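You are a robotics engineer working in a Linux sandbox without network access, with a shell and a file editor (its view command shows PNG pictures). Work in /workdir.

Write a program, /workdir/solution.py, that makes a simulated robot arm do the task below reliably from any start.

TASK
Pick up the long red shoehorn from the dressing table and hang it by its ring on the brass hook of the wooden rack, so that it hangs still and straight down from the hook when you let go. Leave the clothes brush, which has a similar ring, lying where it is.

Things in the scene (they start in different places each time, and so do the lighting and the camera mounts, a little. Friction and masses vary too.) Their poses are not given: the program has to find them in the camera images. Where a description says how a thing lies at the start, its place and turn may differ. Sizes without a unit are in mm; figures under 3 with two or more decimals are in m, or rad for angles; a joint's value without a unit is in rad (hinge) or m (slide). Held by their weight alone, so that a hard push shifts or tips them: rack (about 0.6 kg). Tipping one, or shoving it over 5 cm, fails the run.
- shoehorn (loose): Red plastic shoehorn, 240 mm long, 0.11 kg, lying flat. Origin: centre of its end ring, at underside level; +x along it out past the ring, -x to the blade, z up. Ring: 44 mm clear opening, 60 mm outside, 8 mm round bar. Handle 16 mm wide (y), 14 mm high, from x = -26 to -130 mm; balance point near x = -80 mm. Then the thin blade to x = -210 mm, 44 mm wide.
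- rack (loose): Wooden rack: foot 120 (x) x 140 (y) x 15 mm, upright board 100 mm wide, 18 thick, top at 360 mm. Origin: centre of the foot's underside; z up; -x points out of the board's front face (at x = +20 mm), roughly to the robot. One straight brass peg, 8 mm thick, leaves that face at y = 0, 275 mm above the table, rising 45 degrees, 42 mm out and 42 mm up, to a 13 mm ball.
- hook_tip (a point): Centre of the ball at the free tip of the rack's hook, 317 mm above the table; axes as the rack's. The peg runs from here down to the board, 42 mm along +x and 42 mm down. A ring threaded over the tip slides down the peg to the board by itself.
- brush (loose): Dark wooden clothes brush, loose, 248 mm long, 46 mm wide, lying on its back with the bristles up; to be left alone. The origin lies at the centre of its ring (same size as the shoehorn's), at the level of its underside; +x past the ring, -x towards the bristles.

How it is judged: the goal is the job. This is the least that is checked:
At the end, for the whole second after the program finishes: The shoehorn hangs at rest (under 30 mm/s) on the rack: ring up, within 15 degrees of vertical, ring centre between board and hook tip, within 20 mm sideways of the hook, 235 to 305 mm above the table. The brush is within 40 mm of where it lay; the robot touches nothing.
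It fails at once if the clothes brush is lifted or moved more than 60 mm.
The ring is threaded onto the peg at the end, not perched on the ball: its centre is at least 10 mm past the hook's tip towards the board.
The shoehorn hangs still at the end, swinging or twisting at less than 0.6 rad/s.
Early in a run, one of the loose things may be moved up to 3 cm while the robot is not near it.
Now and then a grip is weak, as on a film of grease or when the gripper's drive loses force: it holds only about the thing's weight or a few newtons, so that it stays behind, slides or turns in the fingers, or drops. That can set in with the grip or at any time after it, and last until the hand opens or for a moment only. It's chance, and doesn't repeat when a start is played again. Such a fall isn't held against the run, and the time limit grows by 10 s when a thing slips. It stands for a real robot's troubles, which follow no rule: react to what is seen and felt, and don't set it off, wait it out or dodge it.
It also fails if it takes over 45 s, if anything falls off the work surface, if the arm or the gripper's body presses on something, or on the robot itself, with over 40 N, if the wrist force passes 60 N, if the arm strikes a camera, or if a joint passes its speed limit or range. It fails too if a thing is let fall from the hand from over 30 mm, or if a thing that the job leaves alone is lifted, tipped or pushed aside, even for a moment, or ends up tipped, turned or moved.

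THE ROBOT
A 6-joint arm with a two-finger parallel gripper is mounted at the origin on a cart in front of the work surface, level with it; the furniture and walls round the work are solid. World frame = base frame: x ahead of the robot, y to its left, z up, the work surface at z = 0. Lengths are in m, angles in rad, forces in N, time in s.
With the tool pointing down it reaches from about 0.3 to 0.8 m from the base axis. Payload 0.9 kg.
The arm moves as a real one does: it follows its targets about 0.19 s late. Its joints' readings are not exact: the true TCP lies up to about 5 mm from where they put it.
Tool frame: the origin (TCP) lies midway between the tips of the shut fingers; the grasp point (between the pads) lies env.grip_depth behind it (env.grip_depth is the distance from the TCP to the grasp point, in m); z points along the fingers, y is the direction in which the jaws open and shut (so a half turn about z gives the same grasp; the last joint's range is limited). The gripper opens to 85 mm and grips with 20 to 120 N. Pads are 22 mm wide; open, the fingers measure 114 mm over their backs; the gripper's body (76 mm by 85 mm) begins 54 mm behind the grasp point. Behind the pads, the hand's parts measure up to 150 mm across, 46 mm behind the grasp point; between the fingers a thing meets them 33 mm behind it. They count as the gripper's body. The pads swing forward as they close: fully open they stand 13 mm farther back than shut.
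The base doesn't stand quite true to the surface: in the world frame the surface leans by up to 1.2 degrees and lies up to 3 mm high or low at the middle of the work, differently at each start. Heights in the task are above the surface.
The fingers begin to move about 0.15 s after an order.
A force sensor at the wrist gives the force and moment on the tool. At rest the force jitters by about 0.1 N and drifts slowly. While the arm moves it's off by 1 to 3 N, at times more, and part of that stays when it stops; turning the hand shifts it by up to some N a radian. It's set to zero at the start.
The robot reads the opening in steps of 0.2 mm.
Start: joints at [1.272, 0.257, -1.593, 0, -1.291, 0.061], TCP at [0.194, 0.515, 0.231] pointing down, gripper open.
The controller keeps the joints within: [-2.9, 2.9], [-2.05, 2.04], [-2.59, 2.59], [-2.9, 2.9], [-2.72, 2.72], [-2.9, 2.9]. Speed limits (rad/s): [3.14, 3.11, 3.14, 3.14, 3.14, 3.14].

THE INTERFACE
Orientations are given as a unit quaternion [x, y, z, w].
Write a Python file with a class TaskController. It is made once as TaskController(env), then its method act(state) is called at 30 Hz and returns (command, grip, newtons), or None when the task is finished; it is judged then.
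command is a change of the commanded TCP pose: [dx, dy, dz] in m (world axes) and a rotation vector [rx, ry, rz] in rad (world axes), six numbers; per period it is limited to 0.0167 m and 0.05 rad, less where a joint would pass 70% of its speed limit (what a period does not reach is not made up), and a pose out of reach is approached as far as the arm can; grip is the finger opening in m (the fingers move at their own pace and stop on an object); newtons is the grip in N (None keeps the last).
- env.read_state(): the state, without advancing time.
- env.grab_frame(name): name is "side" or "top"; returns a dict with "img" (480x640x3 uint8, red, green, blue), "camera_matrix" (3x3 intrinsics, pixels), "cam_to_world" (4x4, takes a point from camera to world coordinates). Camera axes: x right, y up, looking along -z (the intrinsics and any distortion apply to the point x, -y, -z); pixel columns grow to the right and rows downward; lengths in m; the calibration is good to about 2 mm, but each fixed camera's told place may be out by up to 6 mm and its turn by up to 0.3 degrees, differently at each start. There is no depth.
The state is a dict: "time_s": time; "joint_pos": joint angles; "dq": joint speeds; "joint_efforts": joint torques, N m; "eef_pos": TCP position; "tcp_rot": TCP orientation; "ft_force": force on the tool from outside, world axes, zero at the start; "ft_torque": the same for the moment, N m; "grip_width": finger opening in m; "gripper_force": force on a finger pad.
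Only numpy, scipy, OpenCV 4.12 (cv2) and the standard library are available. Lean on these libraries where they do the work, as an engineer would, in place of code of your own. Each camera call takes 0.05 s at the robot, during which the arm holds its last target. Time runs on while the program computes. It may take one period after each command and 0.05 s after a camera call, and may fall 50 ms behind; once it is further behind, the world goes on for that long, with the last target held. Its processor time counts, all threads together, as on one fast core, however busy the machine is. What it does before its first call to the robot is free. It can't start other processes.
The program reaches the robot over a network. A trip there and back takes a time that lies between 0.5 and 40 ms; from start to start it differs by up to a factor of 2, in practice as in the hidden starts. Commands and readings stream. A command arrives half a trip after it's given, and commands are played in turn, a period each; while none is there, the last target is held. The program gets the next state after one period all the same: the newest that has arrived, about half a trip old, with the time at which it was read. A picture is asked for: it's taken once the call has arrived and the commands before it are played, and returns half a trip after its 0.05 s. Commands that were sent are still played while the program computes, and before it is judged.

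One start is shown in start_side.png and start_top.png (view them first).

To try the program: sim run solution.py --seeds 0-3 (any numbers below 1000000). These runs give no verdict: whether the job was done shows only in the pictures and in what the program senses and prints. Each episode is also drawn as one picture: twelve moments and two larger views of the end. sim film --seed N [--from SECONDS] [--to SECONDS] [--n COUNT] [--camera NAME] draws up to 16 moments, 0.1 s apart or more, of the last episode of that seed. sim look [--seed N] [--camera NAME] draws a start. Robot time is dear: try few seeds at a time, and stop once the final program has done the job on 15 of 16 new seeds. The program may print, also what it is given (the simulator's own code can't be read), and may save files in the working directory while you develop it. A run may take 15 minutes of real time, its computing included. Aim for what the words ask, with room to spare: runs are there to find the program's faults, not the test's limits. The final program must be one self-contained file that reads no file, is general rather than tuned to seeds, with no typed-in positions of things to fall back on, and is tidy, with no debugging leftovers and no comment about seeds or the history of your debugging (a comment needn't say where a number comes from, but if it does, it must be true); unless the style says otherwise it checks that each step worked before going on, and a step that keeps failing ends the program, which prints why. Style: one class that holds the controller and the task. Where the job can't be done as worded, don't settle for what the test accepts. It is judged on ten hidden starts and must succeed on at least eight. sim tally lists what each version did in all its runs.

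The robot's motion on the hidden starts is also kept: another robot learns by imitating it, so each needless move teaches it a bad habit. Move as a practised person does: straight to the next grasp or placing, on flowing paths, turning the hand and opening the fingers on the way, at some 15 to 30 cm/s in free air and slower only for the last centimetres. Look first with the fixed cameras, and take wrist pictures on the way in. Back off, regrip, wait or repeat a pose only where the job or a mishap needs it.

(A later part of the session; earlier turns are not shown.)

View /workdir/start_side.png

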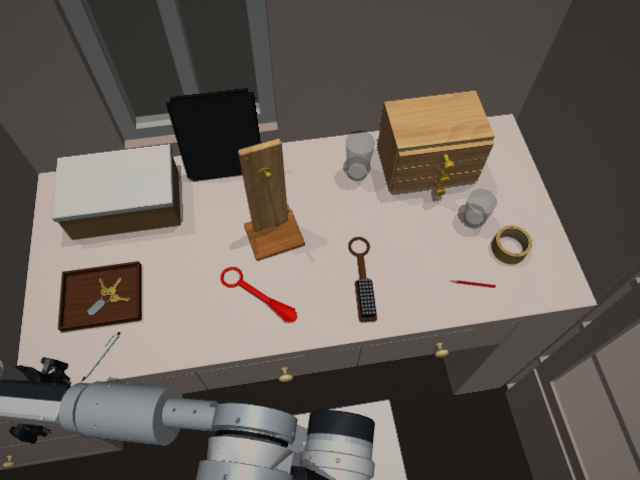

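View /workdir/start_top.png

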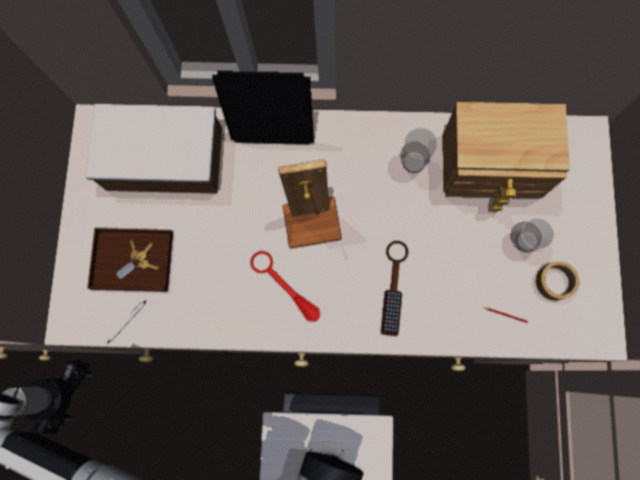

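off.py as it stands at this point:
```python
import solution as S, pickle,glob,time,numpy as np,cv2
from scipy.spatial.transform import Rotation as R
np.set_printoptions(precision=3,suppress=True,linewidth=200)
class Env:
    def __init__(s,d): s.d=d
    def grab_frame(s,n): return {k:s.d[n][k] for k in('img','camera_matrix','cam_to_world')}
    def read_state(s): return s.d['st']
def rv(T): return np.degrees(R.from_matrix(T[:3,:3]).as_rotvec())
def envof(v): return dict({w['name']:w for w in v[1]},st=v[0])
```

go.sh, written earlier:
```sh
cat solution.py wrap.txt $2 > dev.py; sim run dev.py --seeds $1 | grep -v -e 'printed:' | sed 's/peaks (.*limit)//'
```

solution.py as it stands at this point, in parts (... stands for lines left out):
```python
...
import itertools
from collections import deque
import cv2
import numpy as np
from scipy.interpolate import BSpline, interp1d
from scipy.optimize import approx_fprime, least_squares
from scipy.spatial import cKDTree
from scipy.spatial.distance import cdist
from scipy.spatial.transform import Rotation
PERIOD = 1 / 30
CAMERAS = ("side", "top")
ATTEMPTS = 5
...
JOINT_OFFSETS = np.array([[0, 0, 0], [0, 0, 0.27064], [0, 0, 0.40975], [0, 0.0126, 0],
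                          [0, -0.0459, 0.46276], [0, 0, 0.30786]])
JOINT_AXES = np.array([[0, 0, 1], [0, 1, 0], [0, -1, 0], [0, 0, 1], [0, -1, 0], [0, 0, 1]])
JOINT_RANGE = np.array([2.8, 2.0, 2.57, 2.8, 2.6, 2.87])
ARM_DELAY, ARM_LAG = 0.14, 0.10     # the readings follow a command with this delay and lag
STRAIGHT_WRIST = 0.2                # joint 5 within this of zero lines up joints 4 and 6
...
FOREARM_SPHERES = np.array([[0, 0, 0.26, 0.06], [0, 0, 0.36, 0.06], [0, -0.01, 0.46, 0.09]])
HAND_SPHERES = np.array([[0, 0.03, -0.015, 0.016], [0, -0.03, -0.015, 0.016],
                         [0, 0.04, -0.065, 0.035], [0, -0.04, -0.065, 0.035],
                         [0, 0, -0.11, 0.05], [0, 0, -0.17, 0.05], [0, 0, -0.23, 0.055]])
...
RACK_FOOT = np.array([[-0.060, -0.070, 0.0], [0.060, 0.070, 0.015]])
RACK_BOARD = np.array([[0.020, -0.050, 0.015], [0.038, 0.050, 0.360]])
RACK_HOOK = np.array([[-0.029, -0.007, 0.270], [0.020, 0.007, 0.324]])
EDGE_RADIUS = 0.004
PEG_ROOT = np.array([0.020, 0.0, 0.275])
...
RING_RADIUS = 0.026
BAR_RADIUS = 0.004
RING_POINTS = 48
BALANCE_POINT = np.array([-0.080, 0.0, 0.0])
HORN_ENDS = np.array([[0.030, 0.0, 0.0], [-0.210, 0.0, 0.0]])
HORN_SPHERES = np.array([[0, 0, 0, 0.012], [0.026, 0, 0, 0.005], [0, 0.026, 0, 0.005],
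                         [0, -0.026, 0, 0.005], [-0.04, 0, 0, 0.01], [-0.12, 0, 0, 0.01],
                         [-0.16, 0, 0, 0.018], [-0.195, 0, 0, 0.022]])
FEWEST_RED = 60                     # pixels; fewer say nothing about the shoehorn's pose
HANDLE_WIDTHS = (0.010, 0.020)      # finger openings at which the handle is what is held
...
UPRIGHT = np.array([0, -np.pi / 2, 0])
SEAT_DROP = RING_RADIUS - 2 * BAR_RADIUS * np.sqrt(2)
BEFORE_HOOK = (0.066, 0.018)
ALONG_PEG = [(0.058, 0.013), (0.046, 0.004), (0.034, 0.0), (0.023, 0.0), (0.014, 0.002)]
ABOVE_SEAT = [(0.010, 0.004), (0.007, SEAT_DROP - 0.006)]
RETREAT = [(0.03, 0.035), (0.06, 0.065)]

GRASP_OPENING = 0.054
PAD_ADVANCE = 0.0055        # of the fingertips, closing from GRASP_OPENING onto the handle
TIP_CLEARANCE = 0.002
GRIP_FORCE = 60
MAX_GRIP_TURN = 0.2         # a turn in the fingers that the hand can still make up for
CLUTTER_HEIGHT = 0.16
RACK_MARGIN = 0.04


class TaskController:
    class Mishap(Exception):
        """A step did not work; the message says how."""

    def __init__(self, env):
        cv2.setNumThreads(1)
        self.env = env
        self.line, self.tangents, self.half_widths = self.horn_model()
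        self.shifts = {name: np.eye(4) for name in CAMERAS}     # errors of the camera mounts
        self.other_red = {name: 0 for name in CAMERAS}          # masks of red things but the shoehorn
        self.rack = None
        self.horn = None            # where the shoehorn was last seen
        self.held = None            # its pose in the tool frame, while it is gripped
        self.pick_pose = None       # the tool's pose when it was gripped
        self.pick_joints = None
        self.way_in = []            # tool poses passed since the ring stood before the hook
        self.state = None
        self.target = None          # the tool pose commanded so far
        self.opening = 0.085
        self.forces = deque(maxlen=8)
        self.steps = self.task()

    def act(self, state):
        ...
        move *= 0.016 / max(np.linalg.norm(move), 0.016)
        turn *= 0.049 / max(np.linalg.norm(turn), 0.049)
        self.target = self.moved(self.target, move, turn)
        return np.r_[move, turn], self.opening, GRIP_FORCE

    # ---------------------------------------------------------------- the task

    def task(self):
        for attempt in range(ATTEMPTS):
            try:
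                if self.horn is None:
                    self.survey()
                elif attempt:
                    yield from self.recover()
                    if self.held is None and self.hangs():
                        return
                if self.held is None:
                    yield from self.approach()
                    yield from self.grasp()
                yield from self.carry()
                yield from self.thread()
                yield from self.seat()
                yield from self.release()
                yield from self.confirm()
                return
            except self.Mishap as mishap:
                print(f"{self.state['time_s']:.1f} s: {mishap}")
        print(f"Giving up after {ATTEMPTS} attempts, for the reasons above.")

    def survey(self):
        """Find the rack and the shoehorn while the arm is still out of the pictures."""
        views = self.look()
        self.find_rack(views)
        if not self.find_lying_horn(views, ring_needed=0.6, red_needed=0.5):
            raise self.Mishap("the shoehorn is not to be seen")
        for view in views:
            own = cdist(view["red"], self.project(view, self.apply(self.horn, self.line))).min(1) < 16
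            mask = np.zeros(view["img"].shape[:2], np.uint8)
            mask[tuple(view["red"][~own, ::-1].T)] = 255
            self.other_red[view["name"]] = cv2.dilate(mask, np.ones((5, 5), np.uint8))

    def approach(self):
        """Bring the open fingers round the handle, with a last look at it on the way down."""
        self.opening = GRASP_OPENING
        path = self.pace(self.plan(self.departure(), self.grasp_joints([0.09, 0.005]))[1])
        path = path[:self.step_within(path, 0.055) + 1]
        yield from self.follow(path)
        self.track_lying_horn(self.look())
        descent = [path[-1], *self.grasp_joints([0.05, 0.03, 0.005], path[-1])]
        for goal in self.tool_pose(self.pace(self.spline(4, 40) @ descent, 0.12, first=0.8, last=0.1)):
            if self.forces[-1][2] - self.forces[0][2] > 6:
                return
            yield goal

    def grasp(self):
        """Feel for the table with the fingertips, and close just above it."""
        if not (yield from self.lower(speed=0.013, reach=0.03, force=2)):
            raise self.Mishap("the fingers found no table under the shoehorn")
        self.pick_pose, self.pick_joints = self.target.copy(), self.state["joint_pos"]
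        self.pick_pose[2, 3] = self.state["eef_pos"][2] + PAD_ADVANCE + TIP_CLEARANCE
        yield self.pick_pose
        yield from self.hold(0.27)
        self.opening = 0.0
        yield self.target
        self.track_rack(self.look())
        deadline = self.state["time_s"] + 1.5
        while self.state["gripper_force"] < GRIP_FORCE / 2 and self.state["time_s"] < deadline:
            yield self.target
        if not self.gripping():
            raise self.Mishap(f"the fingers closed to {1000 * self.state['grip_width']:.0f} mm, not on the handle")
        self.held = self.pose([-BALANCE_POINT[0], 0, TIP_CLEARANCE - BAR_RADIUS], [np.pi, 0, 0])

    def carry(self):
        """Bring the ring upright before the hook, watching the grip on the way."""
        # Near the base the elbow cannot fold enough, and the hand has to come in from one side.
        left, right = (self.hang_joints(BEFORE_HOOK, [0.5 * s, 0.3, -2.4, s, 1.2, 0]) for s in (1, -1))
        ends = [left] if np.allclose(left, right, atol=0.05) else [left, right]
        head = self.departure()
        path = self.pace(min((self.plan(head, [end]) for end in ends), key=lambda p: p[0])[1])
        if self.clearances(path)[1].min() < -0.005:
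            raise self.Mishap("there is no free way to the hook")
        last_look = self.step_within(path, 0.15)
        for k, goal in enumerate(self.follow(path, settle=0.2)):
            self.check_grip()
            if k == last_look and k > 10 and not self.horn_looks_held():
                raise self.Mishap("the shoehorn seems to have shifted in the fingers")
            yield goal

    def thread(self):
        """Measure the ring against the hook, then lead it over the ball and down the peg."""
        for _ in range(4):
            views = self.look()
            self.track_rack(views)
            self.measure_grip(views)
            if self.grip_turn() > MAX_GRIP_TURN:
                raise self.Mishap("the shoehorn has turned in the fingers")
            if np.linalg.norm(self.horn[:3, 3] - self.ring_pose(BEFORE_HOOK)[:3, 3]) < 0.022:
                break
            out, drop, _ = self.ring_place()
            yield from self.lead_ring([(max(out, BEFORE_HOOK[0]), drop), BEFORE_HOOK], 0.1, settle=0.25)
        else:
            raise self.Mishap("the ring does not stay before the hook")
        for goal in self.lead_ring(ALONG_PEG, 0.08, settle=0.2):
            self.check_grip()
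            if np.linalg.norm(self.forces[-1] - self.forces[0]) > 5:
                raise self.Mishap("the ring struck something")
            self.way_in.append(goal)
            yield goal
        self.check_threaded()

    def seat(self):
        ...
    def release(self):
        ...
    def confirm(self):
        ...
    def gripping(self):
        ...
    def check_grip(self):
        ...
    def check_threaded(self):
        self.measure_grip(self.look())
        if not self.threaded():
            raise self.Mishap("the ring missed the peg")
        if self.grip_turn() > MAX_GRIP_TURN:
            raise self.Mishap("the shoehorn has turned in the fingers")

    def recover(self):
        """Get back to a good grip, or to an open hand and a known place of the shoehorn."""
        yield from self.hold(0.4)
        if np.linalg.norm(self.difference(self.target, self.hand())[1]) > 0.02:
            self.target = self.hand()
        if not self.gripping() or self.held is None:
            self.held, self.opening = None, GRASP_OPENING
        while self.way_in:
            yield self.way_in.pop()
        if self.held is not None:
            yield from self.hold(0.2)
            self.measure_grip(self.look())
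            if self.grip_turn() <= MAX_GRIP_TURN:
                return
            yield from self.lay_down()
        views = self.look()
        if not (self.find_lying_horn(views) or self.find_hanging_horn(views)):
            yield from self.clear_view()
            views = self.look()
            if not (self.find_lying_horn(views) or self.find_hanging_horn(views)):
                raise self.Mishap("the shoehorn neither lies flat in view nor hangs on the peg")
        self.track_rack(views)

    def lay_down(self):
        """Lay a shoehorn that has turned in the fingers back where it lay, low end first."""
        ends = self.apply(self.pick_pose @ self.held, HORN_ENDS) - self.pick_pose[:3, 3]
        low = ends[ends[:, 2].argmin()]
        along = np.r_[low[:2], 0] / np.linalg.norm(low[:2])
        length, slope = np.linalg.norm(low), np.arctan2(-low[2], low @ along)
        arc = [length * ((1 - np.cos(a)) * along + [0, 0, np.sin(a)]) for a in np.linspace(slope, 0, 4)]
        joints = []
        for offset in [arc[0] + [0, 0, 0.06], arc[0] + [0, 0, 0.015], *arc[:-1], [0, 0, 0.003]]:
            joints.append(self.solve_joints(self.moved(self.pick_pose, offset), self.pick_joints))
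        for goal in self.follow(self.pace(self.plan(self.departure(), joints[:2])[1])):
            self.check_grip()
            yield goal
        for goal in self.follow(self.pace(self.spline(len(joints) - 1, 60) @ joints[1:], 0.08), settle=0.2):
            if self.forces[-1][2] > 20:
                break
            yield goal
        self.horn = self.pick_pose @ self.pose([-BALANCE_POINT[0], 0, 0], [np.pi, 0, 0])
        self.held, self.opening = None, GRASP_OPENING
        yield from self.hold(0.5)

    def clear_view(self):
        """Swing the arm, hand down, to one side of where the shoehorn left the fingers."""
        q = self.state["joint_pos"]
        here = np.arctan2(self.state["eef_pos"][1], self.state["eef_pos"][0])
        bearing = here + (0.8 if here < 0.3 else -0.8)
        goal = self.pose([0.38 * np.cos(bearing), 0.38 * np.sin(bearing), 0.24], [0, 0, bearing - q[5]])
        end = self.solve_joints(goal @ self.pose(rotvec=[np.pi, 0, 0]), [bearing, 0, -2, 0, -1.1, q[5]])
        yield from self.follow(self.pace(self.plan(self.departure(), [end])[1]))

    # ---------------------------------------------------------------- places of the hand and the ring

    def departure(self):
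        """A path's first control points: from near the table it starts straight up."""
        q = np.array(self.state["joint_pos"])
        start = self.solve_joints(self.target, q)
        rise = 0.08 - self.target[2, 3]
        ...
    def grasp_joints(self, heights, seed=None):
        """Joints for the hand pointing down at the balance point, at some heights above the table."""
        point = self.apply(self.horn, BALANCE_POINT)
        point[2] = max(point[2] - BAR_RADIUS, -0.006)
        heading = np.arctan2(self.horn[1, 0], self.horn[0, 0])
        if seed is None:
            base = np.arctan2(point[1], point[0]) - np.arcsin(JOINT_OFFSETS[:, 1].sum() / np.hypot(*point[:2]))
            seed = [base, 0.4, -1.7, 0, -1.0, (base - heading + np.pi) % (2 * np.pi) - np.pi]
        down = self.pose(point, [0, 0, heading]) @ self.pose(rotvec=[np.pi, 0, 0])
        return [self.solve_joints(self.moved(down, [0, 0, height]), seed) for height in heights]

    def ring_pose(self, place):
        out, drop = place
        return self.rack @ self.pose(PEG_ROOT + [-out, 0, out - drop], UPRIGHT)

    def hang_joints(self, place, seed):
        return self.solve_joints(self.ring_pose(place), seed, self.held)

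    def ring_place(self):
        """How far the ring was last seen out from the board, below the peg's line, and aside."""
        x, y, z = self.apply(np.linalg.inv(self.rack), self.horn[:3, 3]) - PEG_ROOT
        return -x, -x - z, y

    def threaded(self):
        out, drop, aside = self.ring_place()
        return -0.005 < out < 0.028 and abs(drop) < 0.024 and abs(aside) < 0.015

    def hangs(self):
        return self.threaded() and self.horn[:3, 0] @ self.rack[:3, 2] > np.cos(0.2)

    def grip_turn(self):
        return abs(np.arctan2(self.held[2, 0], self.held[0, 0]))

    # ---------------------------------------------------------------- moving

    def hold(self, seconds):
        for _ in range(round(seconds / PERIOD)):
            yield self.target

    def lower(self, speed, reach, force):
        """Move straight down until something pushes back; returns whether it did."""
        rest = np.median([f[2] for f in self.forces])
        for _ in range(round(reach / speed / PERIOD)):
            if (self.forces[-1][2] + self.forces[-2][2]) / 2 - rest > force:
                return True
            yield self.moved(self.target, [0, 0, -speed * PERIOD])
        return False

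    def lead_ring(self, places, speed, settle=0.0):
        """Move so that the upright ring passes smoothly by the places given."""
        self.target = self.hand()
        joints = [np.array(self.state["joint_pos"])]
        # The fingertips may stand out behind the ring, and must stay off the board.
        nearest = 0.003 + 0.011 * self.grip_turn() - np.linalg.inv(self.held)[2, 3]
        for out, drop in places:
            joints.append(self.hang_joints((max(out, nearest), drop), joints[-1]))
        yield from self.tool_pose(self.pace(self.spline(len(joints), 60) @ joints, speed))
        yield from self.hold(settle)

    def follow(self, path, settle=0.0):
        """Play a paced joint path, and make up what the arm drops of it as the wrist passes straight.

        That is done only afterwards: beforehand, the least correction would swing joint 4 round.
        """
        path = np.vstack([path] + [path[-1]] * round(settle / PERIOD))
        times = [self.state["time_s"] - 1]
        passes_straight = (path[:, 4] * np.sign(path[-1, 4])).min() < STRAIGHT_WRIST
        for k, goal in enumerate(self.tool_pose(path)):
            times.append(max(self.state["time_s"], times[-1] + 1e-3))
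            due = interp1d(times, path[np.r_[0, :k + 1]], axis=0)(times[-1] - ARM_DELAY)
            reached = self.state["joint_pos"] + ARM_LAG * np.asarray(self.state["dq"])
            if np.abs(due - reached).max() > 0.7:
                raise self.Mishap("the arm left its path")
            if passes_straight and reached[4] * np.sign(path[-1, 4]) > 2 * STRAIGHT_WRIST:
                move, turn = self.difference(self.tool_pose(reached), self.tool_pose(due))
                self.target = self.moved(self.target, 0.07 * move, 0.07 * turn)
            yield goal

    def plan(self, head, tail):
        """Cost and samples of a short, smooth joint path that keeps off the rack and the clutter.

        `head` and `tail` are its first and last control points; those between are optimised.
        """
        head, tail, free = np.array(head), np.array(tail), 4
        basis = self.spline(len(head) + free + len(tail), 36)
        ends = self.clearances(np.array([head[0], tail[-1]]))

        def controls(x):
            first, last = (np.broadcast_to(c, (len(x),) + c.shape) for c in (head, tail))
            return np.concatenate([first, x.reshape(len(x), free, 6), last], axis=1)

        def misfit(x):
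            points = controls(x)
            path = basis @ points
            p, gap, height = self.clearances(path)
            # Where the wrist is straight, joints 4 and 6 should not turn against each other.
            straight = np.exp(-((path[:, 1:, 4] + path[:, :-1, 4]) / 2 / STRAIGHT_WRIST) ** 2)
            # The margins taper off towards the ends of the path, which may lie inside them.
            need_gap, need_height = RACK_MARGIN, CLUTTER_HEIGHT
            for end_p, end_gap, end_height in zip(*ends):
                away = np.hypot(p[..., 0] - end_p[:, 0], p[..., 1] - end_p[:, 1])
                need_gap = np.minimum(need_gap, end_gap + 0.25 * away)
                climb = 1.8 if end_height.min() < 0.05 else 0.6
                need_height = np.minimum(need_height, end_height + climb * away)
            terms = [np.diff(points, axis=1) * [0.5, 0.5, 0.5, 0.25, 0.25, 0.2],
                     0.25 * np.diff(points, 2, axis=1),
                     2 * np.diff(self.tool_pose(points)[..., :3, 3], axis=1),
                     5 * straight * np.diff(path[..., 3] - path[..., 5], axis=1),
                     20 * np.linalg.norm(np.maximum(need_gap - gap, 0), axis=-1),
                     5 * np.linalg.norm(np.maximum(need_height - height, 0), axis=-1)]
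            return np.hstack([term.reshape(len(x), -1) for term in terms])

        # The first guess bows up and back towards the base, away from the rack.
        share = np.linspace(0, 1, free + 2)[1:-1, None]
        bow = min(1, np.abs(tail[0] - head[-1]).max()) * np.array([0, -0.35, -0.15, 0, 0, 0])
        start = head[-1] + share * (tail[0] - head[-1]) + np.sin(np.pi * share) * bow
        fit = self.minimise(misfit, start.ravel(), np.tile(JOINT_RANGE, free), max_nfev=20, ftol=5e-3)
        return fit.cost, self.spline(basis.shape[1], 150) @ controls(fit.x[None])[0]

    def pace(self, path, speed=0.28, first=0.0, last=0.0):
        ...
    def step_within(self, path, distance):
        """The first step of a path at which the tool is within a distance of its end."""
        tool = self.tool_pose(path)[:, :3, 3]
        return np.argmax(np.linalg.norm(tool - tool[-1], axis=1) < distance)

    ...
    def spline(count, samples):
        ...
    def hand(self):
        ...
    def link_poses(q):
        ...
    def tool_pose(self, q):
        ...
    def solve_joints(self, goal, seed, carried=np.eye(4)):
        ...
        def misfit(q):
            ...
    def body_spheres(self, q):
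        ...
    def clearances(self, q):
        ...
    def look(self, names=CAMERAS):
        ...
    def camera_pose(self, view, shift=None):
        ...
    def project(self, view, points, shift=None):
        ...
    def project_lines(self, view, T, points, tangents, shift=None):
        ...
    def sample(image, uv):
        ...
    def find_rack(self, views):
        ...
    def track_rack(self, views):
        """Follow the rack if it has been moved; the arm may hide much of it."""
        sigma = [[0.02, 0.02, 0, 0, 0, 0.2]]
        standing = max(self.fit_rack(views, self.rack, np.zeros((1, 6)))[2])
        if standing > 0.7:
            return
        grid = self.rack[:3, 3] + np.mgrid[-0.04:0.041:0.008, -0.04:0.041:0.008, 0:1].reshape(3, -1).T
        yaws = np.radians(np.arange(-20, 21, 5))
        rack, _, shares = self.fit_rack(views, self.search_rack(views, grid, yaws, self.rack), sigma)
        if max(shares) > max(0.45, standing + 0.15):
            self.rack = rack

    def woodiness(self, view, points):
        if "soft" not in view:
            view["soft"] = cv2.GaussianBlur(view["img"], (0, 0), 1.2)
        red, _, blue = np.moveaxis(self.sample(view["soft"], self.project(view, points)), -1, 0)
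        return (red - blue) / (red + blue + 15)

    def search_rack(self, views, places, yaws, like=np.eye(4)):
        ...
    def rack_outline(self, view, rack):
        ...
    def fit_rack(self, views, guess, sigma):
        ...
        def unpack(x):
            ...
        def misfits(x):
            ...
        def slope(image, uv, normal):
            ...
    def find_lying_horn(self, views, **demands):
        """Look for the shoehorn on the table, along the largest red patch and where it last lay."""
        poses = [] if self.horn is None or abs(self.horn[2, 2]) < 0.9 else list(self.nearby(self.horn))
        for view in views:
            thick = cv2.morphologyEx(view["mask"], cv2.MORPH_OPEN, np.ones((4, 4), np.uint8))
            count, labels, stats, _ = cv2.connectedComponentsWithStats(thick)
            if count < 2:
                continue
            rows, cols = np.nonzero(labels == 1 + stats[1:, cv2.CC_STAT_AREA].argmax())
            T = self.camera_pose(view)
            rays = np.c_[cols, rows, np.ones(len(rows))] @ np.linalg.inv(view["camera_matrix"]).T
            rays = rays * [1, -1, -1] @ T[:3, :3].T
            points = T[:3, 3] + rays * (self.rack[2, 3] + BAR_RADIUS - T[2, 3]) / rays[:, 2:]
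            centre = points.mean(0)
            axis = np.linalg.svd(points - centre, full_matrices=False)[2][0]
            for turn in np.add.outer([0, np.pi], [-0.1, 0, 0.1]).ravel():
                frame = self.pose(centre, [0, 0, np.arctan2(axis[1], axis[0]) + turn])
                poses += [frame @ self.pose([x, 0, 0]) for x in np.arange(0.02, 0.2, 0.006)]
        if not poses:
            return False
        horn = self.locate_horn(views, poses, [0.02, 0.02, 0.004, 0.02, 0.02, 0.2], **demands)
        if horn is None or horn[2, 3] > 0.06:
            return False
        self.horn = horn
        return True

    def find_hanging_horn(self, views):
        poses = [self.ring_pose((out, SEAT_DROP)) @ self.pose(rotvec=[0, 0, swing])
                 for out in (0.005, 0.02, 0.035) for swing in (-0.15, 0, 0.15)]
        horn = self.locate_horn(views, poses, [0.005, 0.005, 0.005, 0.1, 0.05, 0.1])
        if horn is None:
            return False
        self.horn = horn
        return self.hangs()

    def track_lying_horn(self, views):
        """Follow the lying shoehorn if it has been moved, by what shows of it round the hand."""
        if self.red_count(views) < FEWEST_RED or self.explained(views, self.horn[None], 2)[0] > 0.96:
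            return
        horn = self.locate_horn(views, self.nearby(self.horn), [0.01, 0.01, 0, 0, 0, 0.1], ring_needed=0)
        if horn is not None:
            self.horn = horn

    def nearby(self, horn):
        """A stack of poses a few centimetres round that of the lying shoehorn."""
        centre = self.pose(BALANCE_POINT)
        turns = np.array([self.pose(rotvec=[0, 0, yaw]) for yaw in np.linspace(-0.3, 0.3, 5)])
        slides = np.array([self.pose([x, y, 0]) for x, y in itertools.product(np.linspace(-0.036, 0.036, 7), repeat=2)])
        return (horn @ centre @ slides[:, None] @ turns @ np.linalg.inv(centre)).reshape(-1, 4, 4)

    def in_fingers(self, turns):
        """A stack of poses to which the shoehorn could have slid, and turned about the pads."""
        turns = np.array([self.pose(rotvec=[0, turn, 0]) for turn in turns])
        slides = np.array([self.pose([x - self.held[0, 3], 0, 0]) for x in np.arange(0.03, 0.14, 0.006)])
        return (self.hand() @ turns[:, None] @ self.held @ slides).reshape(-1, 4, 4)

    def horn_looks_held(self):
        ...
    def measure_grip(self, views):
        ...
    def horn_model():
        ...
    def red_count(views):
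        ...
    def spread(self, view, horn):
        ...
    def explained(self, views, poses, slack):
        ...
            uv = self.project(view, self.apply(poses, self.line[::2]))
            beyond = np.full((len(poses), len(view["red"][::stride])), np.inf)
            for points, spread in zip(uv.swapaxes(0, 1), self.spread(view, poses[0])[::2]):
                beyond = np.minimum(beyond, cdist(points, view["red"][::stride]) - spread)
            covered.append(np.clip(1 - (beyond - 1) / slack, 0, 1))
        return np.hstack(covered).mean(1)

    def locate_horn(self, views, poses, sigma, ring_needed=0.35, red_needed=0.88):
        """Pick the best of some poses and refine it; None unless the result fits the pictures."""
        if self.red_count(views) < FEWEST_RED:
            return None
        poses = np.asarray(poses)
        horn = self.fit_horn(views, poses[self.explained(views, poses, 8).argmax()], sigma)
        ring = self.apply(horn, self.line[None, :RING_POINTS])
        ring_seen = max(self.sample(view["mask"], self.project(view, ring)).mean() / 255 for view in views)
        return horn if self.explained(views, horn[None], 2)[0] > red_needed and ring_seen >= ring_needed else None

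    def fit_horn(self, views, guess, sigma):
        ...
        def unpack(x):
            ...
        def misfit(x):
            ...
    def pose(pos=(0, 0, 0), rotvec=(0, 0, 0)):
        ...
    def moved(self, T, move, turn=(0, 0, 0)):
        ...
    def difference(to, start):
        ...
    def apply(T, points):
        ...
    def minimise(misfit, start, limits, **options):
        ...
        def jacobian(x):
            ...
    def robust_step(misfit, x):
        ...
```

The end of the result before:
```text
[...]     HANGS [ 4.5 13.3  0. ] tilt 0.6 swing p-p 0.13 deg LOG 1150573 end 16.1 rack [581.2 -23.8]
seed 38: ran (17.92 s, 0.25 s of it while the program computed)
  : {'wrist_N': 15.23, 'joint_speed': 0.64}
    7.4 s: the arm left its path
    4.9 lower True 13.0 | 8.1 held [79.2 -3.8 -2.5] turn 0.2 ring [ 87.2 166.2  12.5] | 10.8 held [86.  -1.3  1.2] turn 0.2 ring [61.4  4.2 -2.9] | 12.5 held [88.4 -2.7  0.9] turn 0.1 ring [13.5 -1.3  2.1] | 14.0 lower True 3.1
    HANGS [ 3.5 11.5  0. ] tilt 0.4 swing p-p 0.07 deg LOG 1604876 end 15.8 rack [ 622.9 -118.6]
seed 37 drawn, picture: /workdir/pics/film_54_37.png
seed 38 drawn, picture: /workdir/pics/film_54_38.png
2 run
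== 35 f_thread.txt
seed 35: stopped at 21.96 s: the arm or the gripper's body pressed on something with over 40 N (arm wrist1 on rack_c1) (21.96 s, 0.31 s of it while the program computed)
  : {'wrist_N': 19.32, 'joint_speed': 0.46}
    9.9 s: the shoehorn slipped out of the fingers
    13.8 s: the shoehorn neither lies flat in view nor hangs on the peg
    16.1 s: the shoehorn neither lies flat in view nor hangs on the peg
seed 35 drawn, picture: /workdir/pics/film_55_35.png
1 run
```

```bash
cd /workdir; sim film --seed 35 --from 9.3 --to 21.9 --n 16 --camera side
```

View /workdir/pics/film_55_35.png

```text
picture: /workdir/pics/part_2_35.png
```

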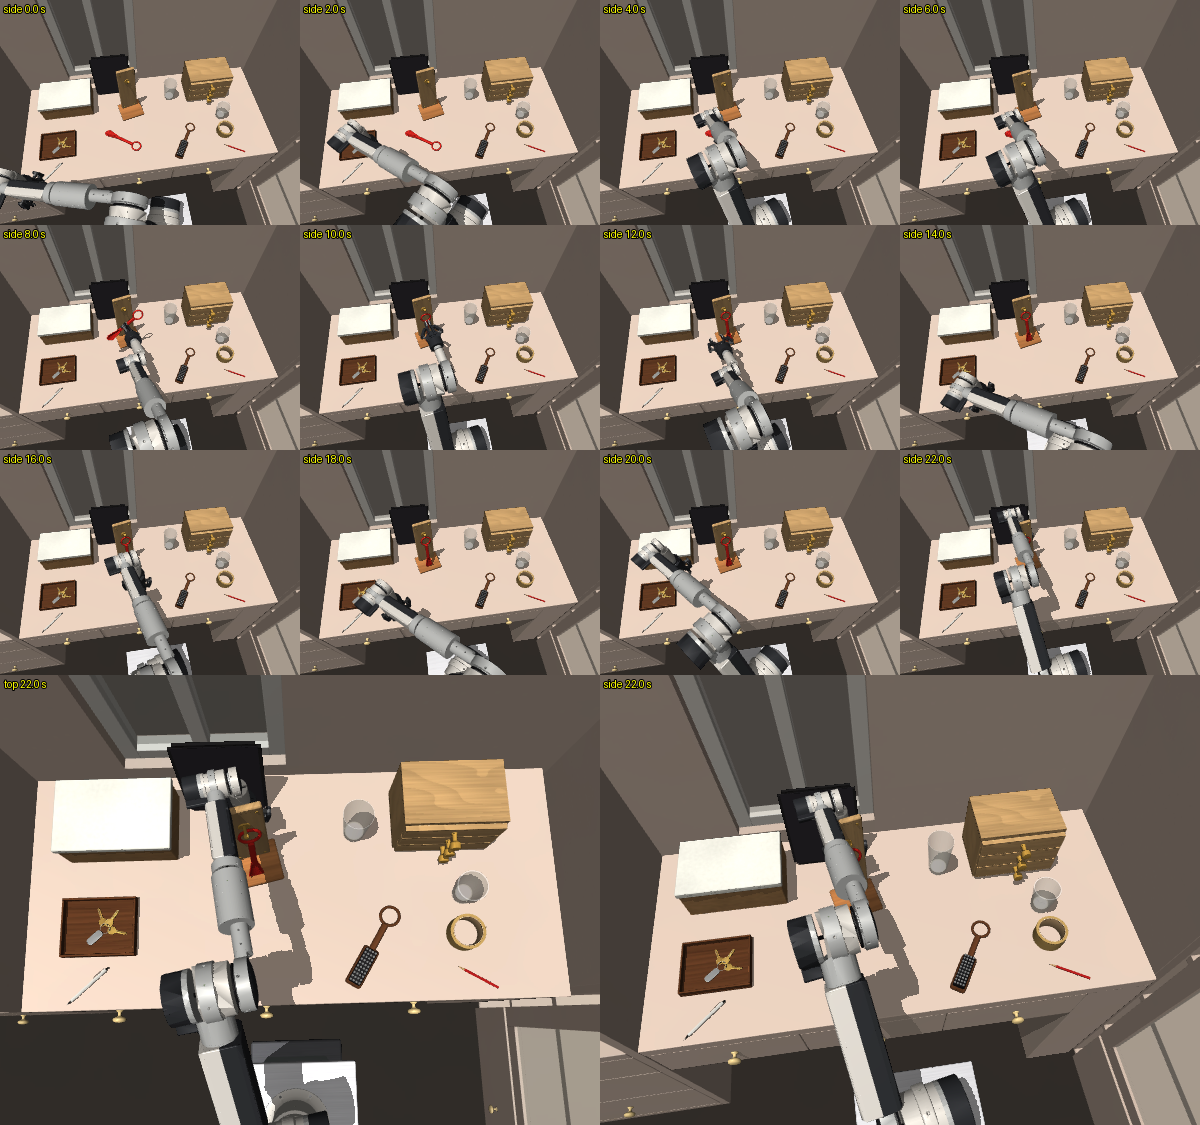

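```bash
cd /workdir; python3 - <<'E'
s=open('solution.py').read()
def rep(a,b):
    global s
    assert s.count(a)==1,(s.count(a),a); s=s.replace(a,b)
def cut(a,b,new=''):
    global s
    i=s.index(a);j=s.index(b,i);s=s[:i]+new+s[j:]
cut("    def task(self)","    def survey",'''    def task(self):
        for _ in range(ATTEMPTS):
            try:
                if self.horn is None:
                    self.survey()
                else:
                    yield from self.recover()
                if self.held is None and self.lies():
                    yield from self.approach()
                    yield from self.grasp()
                elif self.held is None and not self.hangs():
                    yield from self.take_from_board()
                if self.held is not None:
                    yield from self.carry()
                    yield from self.thread()
                    yield from self.seat()
                    yield from self.release()
                yield from self.confirm()
                return
            except self.Mishap as mishap:
                print(f"{self.state['time_s']:.1f} s: {mishap}")
        print(f"Giving up after {ATTEMPTS} attempts, for the reasons above.")

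''')
rep("""        path = self.pace(self.plan(self.departure(), self.grasp_joints([0.09, 0.005]))[1])
""","""        path = self.route(self.grasp_joints([0.09, 0.005]))
""")
rep("""        self.track_lying_horn(self.look())
""","""        views = self.look()
        if self.red_count(views) > 3 * FEWEST_RED and not self.track_lying_horn(views):
            raise self.Mishap("the shoehorn is no longer under the hand")
""")
cut("        self.opening = 0.0\n","    def carry",'''        yield from self.close(TIP_CLEARANCE - BAR_RADIUS)

    def close(self, depth):
        """Grip the handle, with the ring's middle `depth` beyond the fingertips; meanwhile check the rack."""
        self.opening = 0.0
        yield self.target
        self.track_rack(self.look())
        deadline = self.state["time_s"] + 1.5
        while self.state["gripper_force"] < GRIP_FORCE / 2 and self.state["time_s"] < deadline:
            yield self.target
        if not self.gripping():
            raise self.Mishap(f"the fingers closed to {1000 * self.state['grip_width']:.0f} mm, not on the handle")
        self.held = self.pose([-BALANCE_POINT[0], 0, depth], FACING_DOWN)

''')
cut("        # Near the base the elbow","        last_look = self.step_within(path, 0.15)",'''        path = self.route(*([q] for q in self.level_joints(self.ring_pose(BEFORE_HOOK), self.held)))
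''')
cut("    def recover(self)","    def lay_down",'''    def recover(self):
        """Get back to a good grip, or to an open hand and a known place of the shoehorn."""
        if self.held is not None or self.state["grip_width"] < HANDLE_WIDTHS[1]:
            self.aside = np.arctan2(self.target[1, 3], self.target[0, 3])
        yield from self.hold(0.4)
        if np.linalg.norm(self.difference(self.target, self.hand())[1]) > 0.02:
            self.target = self.hand()
        if self.held is None or not self.gripping():
            self.held, self.opening = None, GRASP_OPENING
        while self.way_in:
            yield self.way_in.pop()
        yield from self.hold(0.3)
        if self.held is not None:
            self.measure_grip(self.look())
            if self.grip_turn() <= MAX_GRIP_TURN:
                return
            yield from self.lay_down()
        if not self.find_lost_horn():
            yield from self.clear_view()
            if not self.find_lost_horn():
                raise self.Mishap("the shoehorn is nowhere in view where it could be picked up")

    def find_lost_horn(self):
        views = self.look()
        self.track_rack(views)
        return (self.find_hanging_horn(views) or self.find_leaning_horn(views) or self.find_lying_horn(views)
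                or self.lies() and self.red_count(views) > 3 * FEWEST_RED and self.track_lying_horn(views))

    def take_from_board(self):
        """Grip a shoehorn that has fallen and leans against the board, and draw it out from under the hook."""
        depth = -0.006

        def grip_pose(back):
            return self.horn @ self.pose(BALANCE_POINT + [0, 0, depth + back], FACING_DOWN)

        self.opening = GRASP_OPENING
        path = self.route(*([q] for q in self.level_joints(grip_pose(0.045))))
        yield from self.follow(path, settle=0.2)
        if not self.find_leaning_horn(self.look()):
            raise self.Mishap("the shoehorn no longer leans against the board")
        yield from self.lead([grip_pose(0.025), grip_pose(0)], 0.08, settle=0.1)
        yield from self.close(depth)
        away = self.rack[:3, :3] @ [-0.06, 0, 0.02]
        yield from self.lead([self.moved(self.target, [0, 0, 0.01]), self.moved(self.target, away)], 0.12)

''')
rep("self.follow(self.pace(self.plan(self.departure(), joints[:2])[1]))","self.follow(self.route(joints[:2]))")
rep("self.pose([-BALANCE_POINT[0], 0, 0], [np.pi, 0, 0])","self.pose(-BALANCE_POINT, FACING_DOWN)")
cut("    def clear_view","    # ---------------------------------------------------------------- places",'''    def clear_view(self):
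        """Swing the arm, hand down, to the left of where the shoehorn was lost; each time farther."""
        if self.aside >= FARTHEST_ASIDE:
            return
        self.aside = min(self.aside + 0.8, FARTHEST_ASIDE)
        roll = self.state["joint_pos"][5]
        goal = self.pose(rotvec=[0, 0, self.aside]) @ self.pose([0.38, 0, 0.24], [0, 0, -roll])
        end = self.solve_joints(goal @ self.pose(rotvec=FACING_DOWN), [self.aside, 0, -2, 0, -1.1, roll])
        yield from self.follow(self.route([end]))

''')
rep("self.pose(rotvec=[np.pi, 0, 0])","self.pose(rotvec=FACING_DOWN)")
cut("    def hang_joints","    def ring_place",'''    def level_joints(self, goal, carried=np.eye(4)):
        """The ways to reach a pose with the hand about level.

        There are two near the base: the elbow cannot fold enough, so the hand comes in from a side.
        """
        left, right = (self.solve_joints(goal, [0.5 * s, 0.3, -2.4, s, 1.2, 0], carried) for s in (1, -1))
        return [left] if np.allclose(left, right, atol=0.05) else [left, right]

''')
rep('''    def hangs(self):''','''    def lies(self):
        return abs(self.horn[2, 2]) > 0.9 and self.horn[2, 3] < 0.06

    def hangs(self):''')
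cut("    def lead_ring","    def follow",'''    def lead(self, poses, speed, settle=0.0, carried=np.eye(4)):
        """From rest, move the tool or what it carries smoothly by some poses close at hand."""
        self.target = self.hand()
        joints = [np.array(self.state["joint_pos"])]
        for pose in poses:
            joints.append(self.solve_joints(pose, joints[-1], carried))
        yield from self.tool_pose(self.pace(self.spline(len(joints), 60) @ joints, speed))
        yield from self.hold(settle)

    def lead_ring(self, places, speed, settle=0.0):
        """Lead the upright ring by some places, but keep the fingertips behind it off the board."""
        nearest = 0.003 + 0.011 * self.grip_turn() - np.linalg.inv(self.held)[2, 3]
        poses = [self.ring_pose((max(out, nearest), drop)) for out, drop in places]
        yield from self.lead(poses, speed, settle, self.held)

''')
rep('''    def plan(self''','''    def route(self, *tails):
        """The best paced path from here that ends on one of the given runs of control points."""
        head = self.departure()
        path = self.pace(min((self.plan(head, tail) for tail in tails), key=lambda plan: plan[0])[1])
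        gaps = self.clearances(path)[1]
        if (gaps < np.minimum(gaps[0], 0) - 0.008).any():
            raise self.Mishap("there is no way there that keeps off the rack")
        return path

    def plan(self''')
rep('''        """The first step of a path at which the tool is within a distance of its end."""
        tool = self.tool_pose(path)[:, :3, 3]
        return np.argmax(np.linalg.norm(tool - tool[-1], axis=1) < distance)
''','''        """The step of a path from which on the tool stays within a distance of its end."""
        tool = self.tool_pose(path)[:, :3, 3]
        return np.flatnonzero(np.linalg.norm(tool - tool[-1], axis=1) > distance).max(initial=0)
''')
rep("path = path[:self.step_within(path, 0.055) + 1]","path = path[:self.step_within(path, 0.05) + 1]")
rep('''        """Look for the shoehorn on the table, along the largest red patch and where it last lay."""
        poses = [] if self.horn is None or abs(self.horn[2, 2]) < 0.9 else list(self.nearby(self.horn))
''','''        """Look for the shoehorn on the table, along the largest red patch."""
        poses = []
''')
rep("if horn is None or horn[2, 3] > 0.06:","if horn is None or horn[2, 3] > 0.06 or horn[2, 2] < 0.9:")
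cut("        horn = self.locate_horn(views, poses, [0.005, 0.005, 0.005, 0.1","    def nearby",'''        horn = self.locate_horn(views, poses, [0.005, 0.005, 0.005, 0.1, 0.05, 0.1])
        if horn is None or not self.threaded(horn) or horn[:3, 0] @ self.rack[:3, 2] < np.cos(0.2):
            return False
        self.horn = horn
        return True

    def find_leaning_horn(self, views):
        """Look for the shoehorn standing on its blade, with its ring against the board."""
        poses = [self.rack @ self.pose([RACK_BOARD[0, 0] - 0.01, y, 0.01 - HORN_ENDS[1, 0] * np.cos(lean)],
                                       UPRIGHT + [0, lean, 0]) @ self.pose(rotvec=[0, 0, slant])
                 for y in np.linspace(-0.05, 0.05, 9) for lean in (0.1, 0.25, 0.4, 0.55) for slant in (-0.15, 0, 0.15)]
        horn = self.locate_horn(views, poses, [0.01, 0.01, 0.01, 0.1, 0.1, 0.1])
        if horn is None or horn[2, 0] < 0.7 or not 0.14 < horn[2, 3] < 0.245:
            return False
        self.horn = horn
        return True

    def track_lying_horn(self, views):
        """Follow the lying shoehorn by what shows of it round the hand; False if it is gone."""
        if self.explained(views, self.horn[None], 2)[0] > 0.96:
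            return True
        horn = self.locate_horn(views, self.nearby(self.horn), [0.01, 0.01, 0, 0, 0, 0.1], ring_needed=0)
        if horn is not None:
            self.horn = horn
        return self.explained(views, self.horn[None], 2)[0] > 0.7

''')
rep("""        return horn if self.explained(views, horn[None], 2)[0] > red_needed and ring_seen >= ring_needed else None
""","""        fits = all(self.explained([view], horn[None], 2)[0] > red_needed
                   for view in views if self.red_count([view]) >= FEWEST_RED / 2)
        return horn if fits and ring_seen >= ring_needed else None
""")
rep("red_needed=0.88","red_needed=0.85")
rep('''    def ring_place(self):
        """How far the ring was last seen out from the board, below the peg's line, and aside."""
        x, y, z = self.apply(np.linalg.inv(self.rack), self.horn[:3, 3]) - PEG_ROOT''','''    def ring_place(self, horn):
        """How far the ring is out from the board, below the peg's line, and aside."""
        x, y, z = self.apply(np.linalg.inv(self.rack), horn[:3, 3]) - PEG_ROOT''')
rep('''    def threaded(self):
        out, drop, aside = self.ring_place()''','''    def threaded(self, horn):
        out, drop, aside = self.ring_place(horn)''')
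rep("out, drop, _ = self.ring_place()","out, drop, _ = self.ring_place(self.horn)")
rep("if not self.threaded():","if not self.threaded(self.horn):")
cut("    def hangs(self)","    def grip_turn")
rep("elif self.held is None and not self.hangs():","elif self.held is None and not self.threaded(self.horn):")
rep("GRASP_OPENING = 0.054","FACING_DOWN = np.array([np.pi, 0, 0])   # the tool's turn from the shoehorn that it grips\nGRASP_OPENING = 0.054")
rep("RACK_MARGIN = 0.04","RACK_MARGIN = 0.04\nFARTHEST_ASIDE = 1.25       # bearing at which the arm hides nothing of the table")
rep("        self.way_in = []  ","        self.aside = 0.0            # bearing at which it was lost, or to which the arm has since swung\n        self.way_in = []  ")
open('solution.py','w').write(s)
w=open('wrap.txt').read()
w=w.replace("s.ring_place()","s.ring_place(s.horn)").replace("a=s.horn; super().track_lying_horn(v)","a=s.horn; r=super().track_lying_horn(v)").replace("_mm(s.horn[:3,3]-a[:3,3]))\n","_mm(s.horn[:3,3]-a[:3,3]))\n        return r\n",1)
w=w.replace("    def lower(","""    def find_lost_horn(s):
        r=super().find_lost_horn(); print('  lost->',r,_mm(s.horn[:3,3]),s.horn[:3,0]*100); return r
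    def lower(""")
open('wrap.txt','w').write(w)
E
grep -n "hang_joints\|self.hangs" solution.py; sh go.sh 35,39,40,41 f_thread.txt
```

```text
seed 35: ran (18.93 s, 0.14 s of it while the program computed)
  : {'wrist_N': 19.3, 'joint_speed': 0.42}
    9.7 s: the ring struck something
    5.1 lower True 10.2 | 5.6 RACKMOVED [-16.9  20.4   0. ] | 9.3 held [83.9 -2.5 -0.1] turn 0.9 ring [64.4 14.   2.3] | 10.9 held [31.1 -3.2  7.5] turn 3.9 ring [56.9 60.8  2.4] | 11.8 held [29.8 -3.5  7.6] turn 4.3 ring [65.6 20.8  0.8] | 13.5 held [29.9 -3.2  7.7] turn 4.9 ring [14.1  1.2 -0.6] | 15.0 lower True 3.9
    HANGS [ 4.5 13.1  0.3] tilt 0.7 swing p-p 0.16 deg LOG 1190898 end 16.8 rack [685.4  96.6]
seed 39: ran (20.34 s, 0.16 s of it while the program computed)
  : {'wrist_N': 18.32, 'joint_speed': 0.42}
    10.0 s: the ring missed the peg
    4.3 lower True 8.1 | 8.2 held [83.7 -0.2  1.8] turn 0.1 ring [62.7 12.5  0.5] | 10.0 held [39.  -0.4  5. ] turn 4.4 ring [10.8 44.3  0.2] | 12.4 held [37.7 -0.2  6.5] turn 4.1 ring [57.9 55.2  0.7] | 13.2 held [36.8 -0.8  6.7] turn 3.7 ring [65.6 20.7  1.1] | 15.0 held [37.4 -0.4  6.4] turn 3.7 ring [14.4  0.6 -0.7] | 16.4 lower True 3.1
    HANGS [ 4.6 12.6 -0.4] tilt 1.0 swing p-p 0.23 deg LOG 1408789 end 18.3 rack [699.  -32.1]
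seed 40: ran (21.89 s, 0.41 s of it while the program computed)
  : {'wrist_N': 20.64, 'joint_speed': 0.44}
    11.2 s: the ring missed the peg
    5.0 lower True 12.9 | 5.4 RACKMOVED [-21.9   9.8  -0. ] | 9.4 held [84.3  1.8 -3.2] turn 0.6 ring [67.6 16.8 -1.9] | 11.2 held [41.4  1.4 -2.1] turn 2.4 ring [13.2 44.6 -0. ] | 13.6 held [42.2  1.5 -1.9] turn 2.9 ring [66.1 58.4 -1.4] | 14.6 held [40.3  1.5 -0.8] turn 1.7 ring [65.  20.6 -0. ] | 16.3 held [42.7  1.9 -2.2] turn 1.7 ring [15.2 -0.5 -0.2] | 18.0 lower True 3.7
    HANGS [ 4.4 12.5  0.3] tilt 0.4 swing p-p 0.09 deg LOG 1186354 end 19.8 rack [593.4 -23.7]
seed 41: ran (21.67 s, 0.11 s of it while the program computed)
  : {'wrist_N': 14.25, 'joint_speed': 0.41}
    11.2 s: the ring missed the peg
    5.2 lower True 11.2 | 9.4 held [83.1  0.2 -2.9] turn 0.6 ring [67.1 17.4  0.6] | 11.2 held [39.9 -0.6 -2. ] turn 1.0 ring [13.5 45.7  1.6] | 13.7 held [40.3 -0.4 -2. ] turn 1.4 ring [66.  60.7  2. ] | 14.5 held [39.8  0.3 -1.3] turn 0.7 ring [65.9 21.2 -1. ] | 16.3 held [39.8 -0.7 -1.8] turn 1.1 ring [13.9  0.1  1.8] | 17.8 lower True 4.2
    HANGS [ 5.5 12.1  0.3] tilt 1.1 swing p-p 0.18 deg LOG 1271702 end 19.7 rack [651.1 -15.4]
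seed 35 drawn, picture: /workdir/pics/film_59_35.png
seed 39 drawn, picture: /workdir/pics/film_59_39.png
seed 40 drawn, picture: /workdir/pics/film_59_40.png
seed 41 drawn, picture: /workdir/pics/film_59_41.png
4 run
```

```bash
cd /workdir; python3 - <<'E'
s=open('solution.py').read()
i=s.index("        sigma = [[0.02, 0.02, 0, 0, 0, 0.2]]");j=s.index("    def woodiness")
s=s[:i]+'''        grid = self.rack[:3, 3] + np.mgrid[-0.04:0.041:0.008, -0.04:0.041:0.008, 0:1].reshape(3, -1).T
        guess = self.search_rack(views, grid, np.radians(np.arange(-20, 21, 5)), self.rack)
        rack, _, shares = self.fit_rack(views, guess, [[0.02, 0.02, 0, 0, 0, 0.2]])
        unmoved = self.fit_rack(views, self.rack, np.zeros((1, 6)))[2]
        if max(shares) > 0.45 and sum(shares) > sum(unmoved) + 0.12:
            self.rack = rack

'''+s[j:]
open('solution.py','w').write(s)
E
cat > t6.py <<'E'
from off import *
from multiprocessing import Pool
def one(f):
    d=pickle.load(open(f,'rb'));e=Env(envof(d['views'][0]));c=S.TaskController(e);c.survey();true=d['views'][-1][2];out=[f]
    two=[v for v in d['views'][1:] if len(v[1])==2]
    r=np.random.default_rng(0)
    for v in two[1:3]:
        e.d=envof(v);vs=c.look();c.rack=true;t=time.time();c.track_rack(vs);t=time.time()-t;o=[c.rack is true];err=[]
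        for mv in ([.03,0],[-.03,0],[.012,0],[-.012,0],[.005,0],[0,.006],[0,.03],[.02,-.02]):
            c.rack=c.moved(true,[*mv,0],[0,0,r.choice([0,.15,-.15]) if np.hypot(*mv)>.02 else 0]);c.track_rack(vs);err.append(np.linalg.norm(c.apply(c.rack,S.PEG_ROOT)-c.apply(true,S.PEG_ROOT))*1e3)
        out+=[o,np.round(err).astype(int),round(t,2)]
    return out
import os
fs=sorted(glob.glob('logs/*.pk'),key=os.path.getmtime)[-20:]
for o in Pool(4).map(one,fs): print(*o)
E
export OMP_NUM_THREADS=1 OPENBLAS_NUM_THREADS=1; python3 t6.py
sed 's/0.2<st/0.15<st/; s/<0.2+0.25/<0.15+0.45/; s/0.0165/0.07/' f_thread.txt > f_fall.txt
cat > f_tilt.txt <<'E'

_B2=TaskController
class TaskController(_B2):
    _first=True; _tilt=None
    def grasp_joints(s,*a):
        r=super().grasp_joints(*a)
        if s._tilt is None: s._tilt=0.4 if s.horn[1,3]>0 else -0.4
        return [s.solve_joints(s.tool_pose(q)@s.pose([0,0,-.004],[0,s._tilt,0]),q) for q in r] if s._first else r
    def grasp(s):
        yield from super().grasp()
        if s._first: s.pick_pose=s.pick_pose@s.pose([0,0,.004],[0,-s._tilt,0])
        s._first=False
E
sh go.sh 42-45 f_fall.txt; sh go.sh 3,8 f_tilt.txt
```

```text
logs/1039902.pk [True] [0 0 0 0 0 0 0 0] 0.07 [True] [0 0 0 0 0 0 0 0] 0.07
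logs/1523534.pk [True] [0 0 0 0 0 0 0 0] 0.06 [True] [0 0 0 0 0 0 0 0] 0.07
logs/1018601.pk [True] [0 0 0 0 0 0 0 0] 0.09 [True] [0 0 0 0 0 0 0 0] 0.08
logs/1193410.pk [True] [0 0 0 0 0 0 0 0] 0.08 [True] [0 0 0 0 0 0 0 0] 0.08
logs/1196893.pk [True] [0 0 0 0 0 0 0 0] 0.08 [True] [0 0 0 0 0 0 0 0] 0.08
logs/1051314.pk [True] [0 0 0 0 0 0 0 0] 0.08 [True] [0 0 0 0 0 0 0 0] 0.06
logs/1091695.pk [True] [0 0 0 0 0 0 0 0] 0.08 [True] [0 0 0 0 0 0 0 0] 0.08
logs/992708.pk [True] [0 0 0 0 0 0 0 0] 0.05 [True] [0 0 0 0 0 0 0 0] 0.06
logs/1749336.pk [True] [0 0 0 0 0 0 0 0] 0.05 [True] [0 0 0 0 0 0 0 0] 0.04
logs/1600916.pk [True] [0 0 0 0 0 0 0 0] 0.05 [True] [0 0 0 0 0 0 0 0] 0.05
logs/1178867.pk [True] [0 0 0 0 0 0 0 0] 0.05 [True] [0 0 0 0 0 0 0 0] 0.08
logs/932536.pk [True] [0 0 0 0 0 0 0 0] 0.09 [True] [0 0 0 0 0 0 0 0] 0.04
logs/997894.pk [True] [0 0 0 0 0 0 0 0] 0.08 [True] [0 0 0 0 0 0 0 0] 0.08
logs/1035449.pk [True] [0 0 0 0 0 0 0 0] 0.08 [True] [0 0 0 0 0 0 0 0] 0.09
logs/1604876.pk [True] [0 0 0 0 0 0 0 0] 0.07 [True] [0 0 0 0 0 0 0 0] 0.06
logs/1150573.pk [True] [0 0 0 0 0 0 0 0] 0.08 [True] [0 0 0 0 0 0 0 0] 0.07
logs/1190898.pk [True] [0 0 0 0 0 0 0 0] 0.05 [True] [0 0 0 0 0 0 0 0] 0.04
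logs/1408789.pk [True] [0 0 0 0 0 0 0 0] 0.05 [True] [0 0 0 0 0 0 0 0] 0.05
logs/1271702.pk [True] [0 0 0 0 0 0 0 0] 0.05 [True] [0 0 0 0 0 0 0 0] 0.04
logs/1186354.pk [True] [0 0 0 0 0 0 0 0] 0.04 [True] [0 0 0 0 0 0 0 0] 0.05
seed 42: ran (27.73 s, 0.38 s of it while the program computed)
  : {'wrist_N': 18.02, 'joint_speed': 0.49}
    10.5 s: the shoehorn slipped out of the fingers
      lost-> True [761.8 108.2  12.1] [50.9 86.  -3.4]
    4.2 MOVED [-26.6   8.1   0. ] | 6.2 lower True 10.3 | 10.2 held [87.   1.7  4.3] turn 0.3 ring [60.1  6.7 -1.1] | 16.1 lower True 15.9 | 21.4 held [81.4  0.8 -0.5] turn 5.1 ring [65.1 19.8 -1.1] | 23.3 held [77.3  0.2 -0.5] turn 5.8 ring [14.5  8.3  1.1] | 23.9 lower True 0.2
    HANGS [ 4.4 12.8 -0.5] tilt 0.9 swing p-p 0.03 deg LOG 1357337 end 25.7 rack [683.9 -72.6]
seed 43: ran (16.17 s, 0.79 s of it while the program computed)
  : {'wrist_N': 19.67, 'joint_speed': 0.5}
    10.1 s: the shoehorn slipped out of the fingers
      lost-> True [ 674.9 -221.8    9.9] [ 79.4 -60.8  -0.5]
    11.2 s: there is no way there that keeps off the rack
      lost-> True [ 675.8 -222.2    7.8] [ 79.7 -60.4   0.7]
    12.2 s: there is no way there that keeps off the rack
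      lost-> True [ 675.8 -222.2    8. ] [ 79.7 -60.4   0.8]
    13.1 s: there is no way there that keeps off the rack
      lost-> True [ 675.8 -222.3    7.7] [ 79.7 -60.4   0.7]
    14.1 s: there is no way there that keeps off the rack
    Giving up after 5 attempts, for the reasons above.
    3.9 MOVED [ -1.1 -19.4  -0.1] | 5.5 lower True 6.1 | 9.8 held [77.3  1.9  0.3] turn 0.5 ring [63.6 21.1  0.2]
    NOT HANGING [ -38.8  230.4 -209.9] tilt -41.4 swing p-p 0.10 deg LOG 1424595 end 13.9 rack [581.7 -25.7]
seed 44: ran (15.67 s, 0.82 s of it while the program computed)
  : {'wrist_N': 17.86, 'joint_speed': 0.44}
    9.5 s: the shoehorn slipped out of the fingers
      lost-> True [ 707.8 -226.1    6.5] [ 57.1 -82.1  -1.3]
    10.6 s: there is no way there that keeps off the rack
      lost-> True [ 707.6 -225.8    6.9] [ 57.1 -82.1  -1.1]
    11.6 s: there is no way there that keeps off the rack
      lost-> True [ 707.7 -226.1    6.8] [ 57.1 -82.1  -1.2]
    12.6 s: there is no way there that keeps off the rack
      lost-> True [ 707.8 -226.1    6.5] [ 57.1 -82.1  -1.2]
    13.5 s: there is no way there that keeps off the rack
    Giving up after 5 attempts, for the reasons above.
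    3.9 MOVED [-21.8 -10.6   0. ] | 5.4 lower True 4.8 | 9.2 held [73.2  3.4  6.9] turn 0.8 ring [57.7 17.2 -3.4]
    NOT HANGING [ -11.3  256.9 -188. ] tilt -53.4 swing p-p 0.03 deg LOG 1595645 end 13.3 rack [635.2 -50.1]
seed 45: ran (28.21 s, 0.34 s of it while the program computed)
  : {'wrist_N': 21.94, 'joint_speed': 0.49}
    5.5 s: the shoehorn slipped out of the fingers
      lost-> True [375.6 244.6  -1.9] [-11.5 -99.3   0.1]
    12.8 s: the shoehorn slipped out of the fingers
      lost-> True [712.8 103.9   3.6] [31.3 94.9 -3.3]
    4.1 lower True 1.7 | 4.6 RACKMOVED [ -5.8 -27.9  -0. ] | 8.0 lower True -0.5 | 12.5 held [88.1 -1.9  8. ] turn 0.0 ring [56.5  1.6  1.5] | 18.0 lower True 9.4 | 21.8 held [72.5 -0.8  5.1] turn 5.7 ring [59.  19.7  2.1] | 23.6 held [70.5 -0.6  4.8] turn 5.7 ring [14.2  5.5 -0.7] | 24.4 lower True -3.8
    HANGS [ 0.8 10.5  0.2] tilt 1.0 swing p-p 0.07 deg LOG 1072086 end 26.2 rack [675.3 -95.1]
seed 42 drawn, picture: /workdir/pics/film_63_42.png
seed 43 drawn, picture: /workdir/pics/film_63_43.png
seed 44 drawn, picture: /workdir/pics/film_63_44.png
seed 45 drawn, picture: /workdir/pics/film_63_45.png
4 run
seed 3: ran (28.61 s, 0.39 s of it while the program computed)
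  : {'wrist_N': 20.3, 'joint_speed': 0.65}
    8.1 s: the shoehorn seems to have shifted in the fingers
      lost-> True [ 421.8 -322.4   -1.9] [ 10.6 -99.4   0.6]
    18.7 s: the arm left its path
    5.7 lower True 11.2 | 8.9 held [ 74.6  -2.7 -23.9] turn 21.6 ring [ 143.4  137.4 -199.2] | 15.9 lower True 8.6 | 19.5 held [79.1 -1.8  3.5] turn 0.9 ring [ 120.3  106.6 -179.1] | 21.4 held [74.7  2.1  3.9] turn 1.8 ring [66.6 21.3 -4.9] | 23.2 held [77.6  1.2  3.5] turn 1.6 ring [14.4 -0.3  1.1] | 24.7 lower True 3.4
    HANGS [ 3.5 11.6 -0.2] tilt -0.2 swing p-p 0.09 deg LOG 1686181 end 26.5 rack [705.   22.3]
seed 8: ran (13.73 s, 0.33 s of it while the program computed)
  : {'wrist_N': 19.84, 'joint_speed': 0.4}
    8.3 s: the shoehorn has turned in the fingers
    9.1 s: there is no way there that keeps off the rack
    10.0 s: there is no way there that keeps off the rack
    10.9 s: there is no way there that keeps off the rack
    11.7 s: there is no way there that keeps off the rack
    Giving up after 5 attempts, for the reasons above.
    2.3 MOVED [16.6  4.6 -0. ] | 4.2 lower True 10.6 | 8.3 held [81.8  3.1 32.4] turn 19.8 ring [ 32.  -16.1  -3.6] | 9.1 held [77.8  3.4 33.9] turn 22.2 ring [ 30.5 -12.2  -4.4] | 10.0 held [77.6  3.5 34. ] turn 22.6 ring [ 30.4 -12.1  -4.4] | 10.9 held [77.5  3.5 34.1] turn 22.4 ring [ 30.3 -12.1  -4.4] | 11.7 held [77.4  3.5 34.1] turn 22.5 ring [ 30.3 -12.   -4.5]
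    NOT HANGING [ 30.3 -12.   -4.5] tilt 1.7 swing p-p 0.13 deg LOG 1039902 end 11.6 rack [685.4 -23.8]
seed 3 drawn, picture: /workdir/pics/film_65_3.png
seed 8 drawn, picture: /workdir/pics/film_65_8.png
2 run
```

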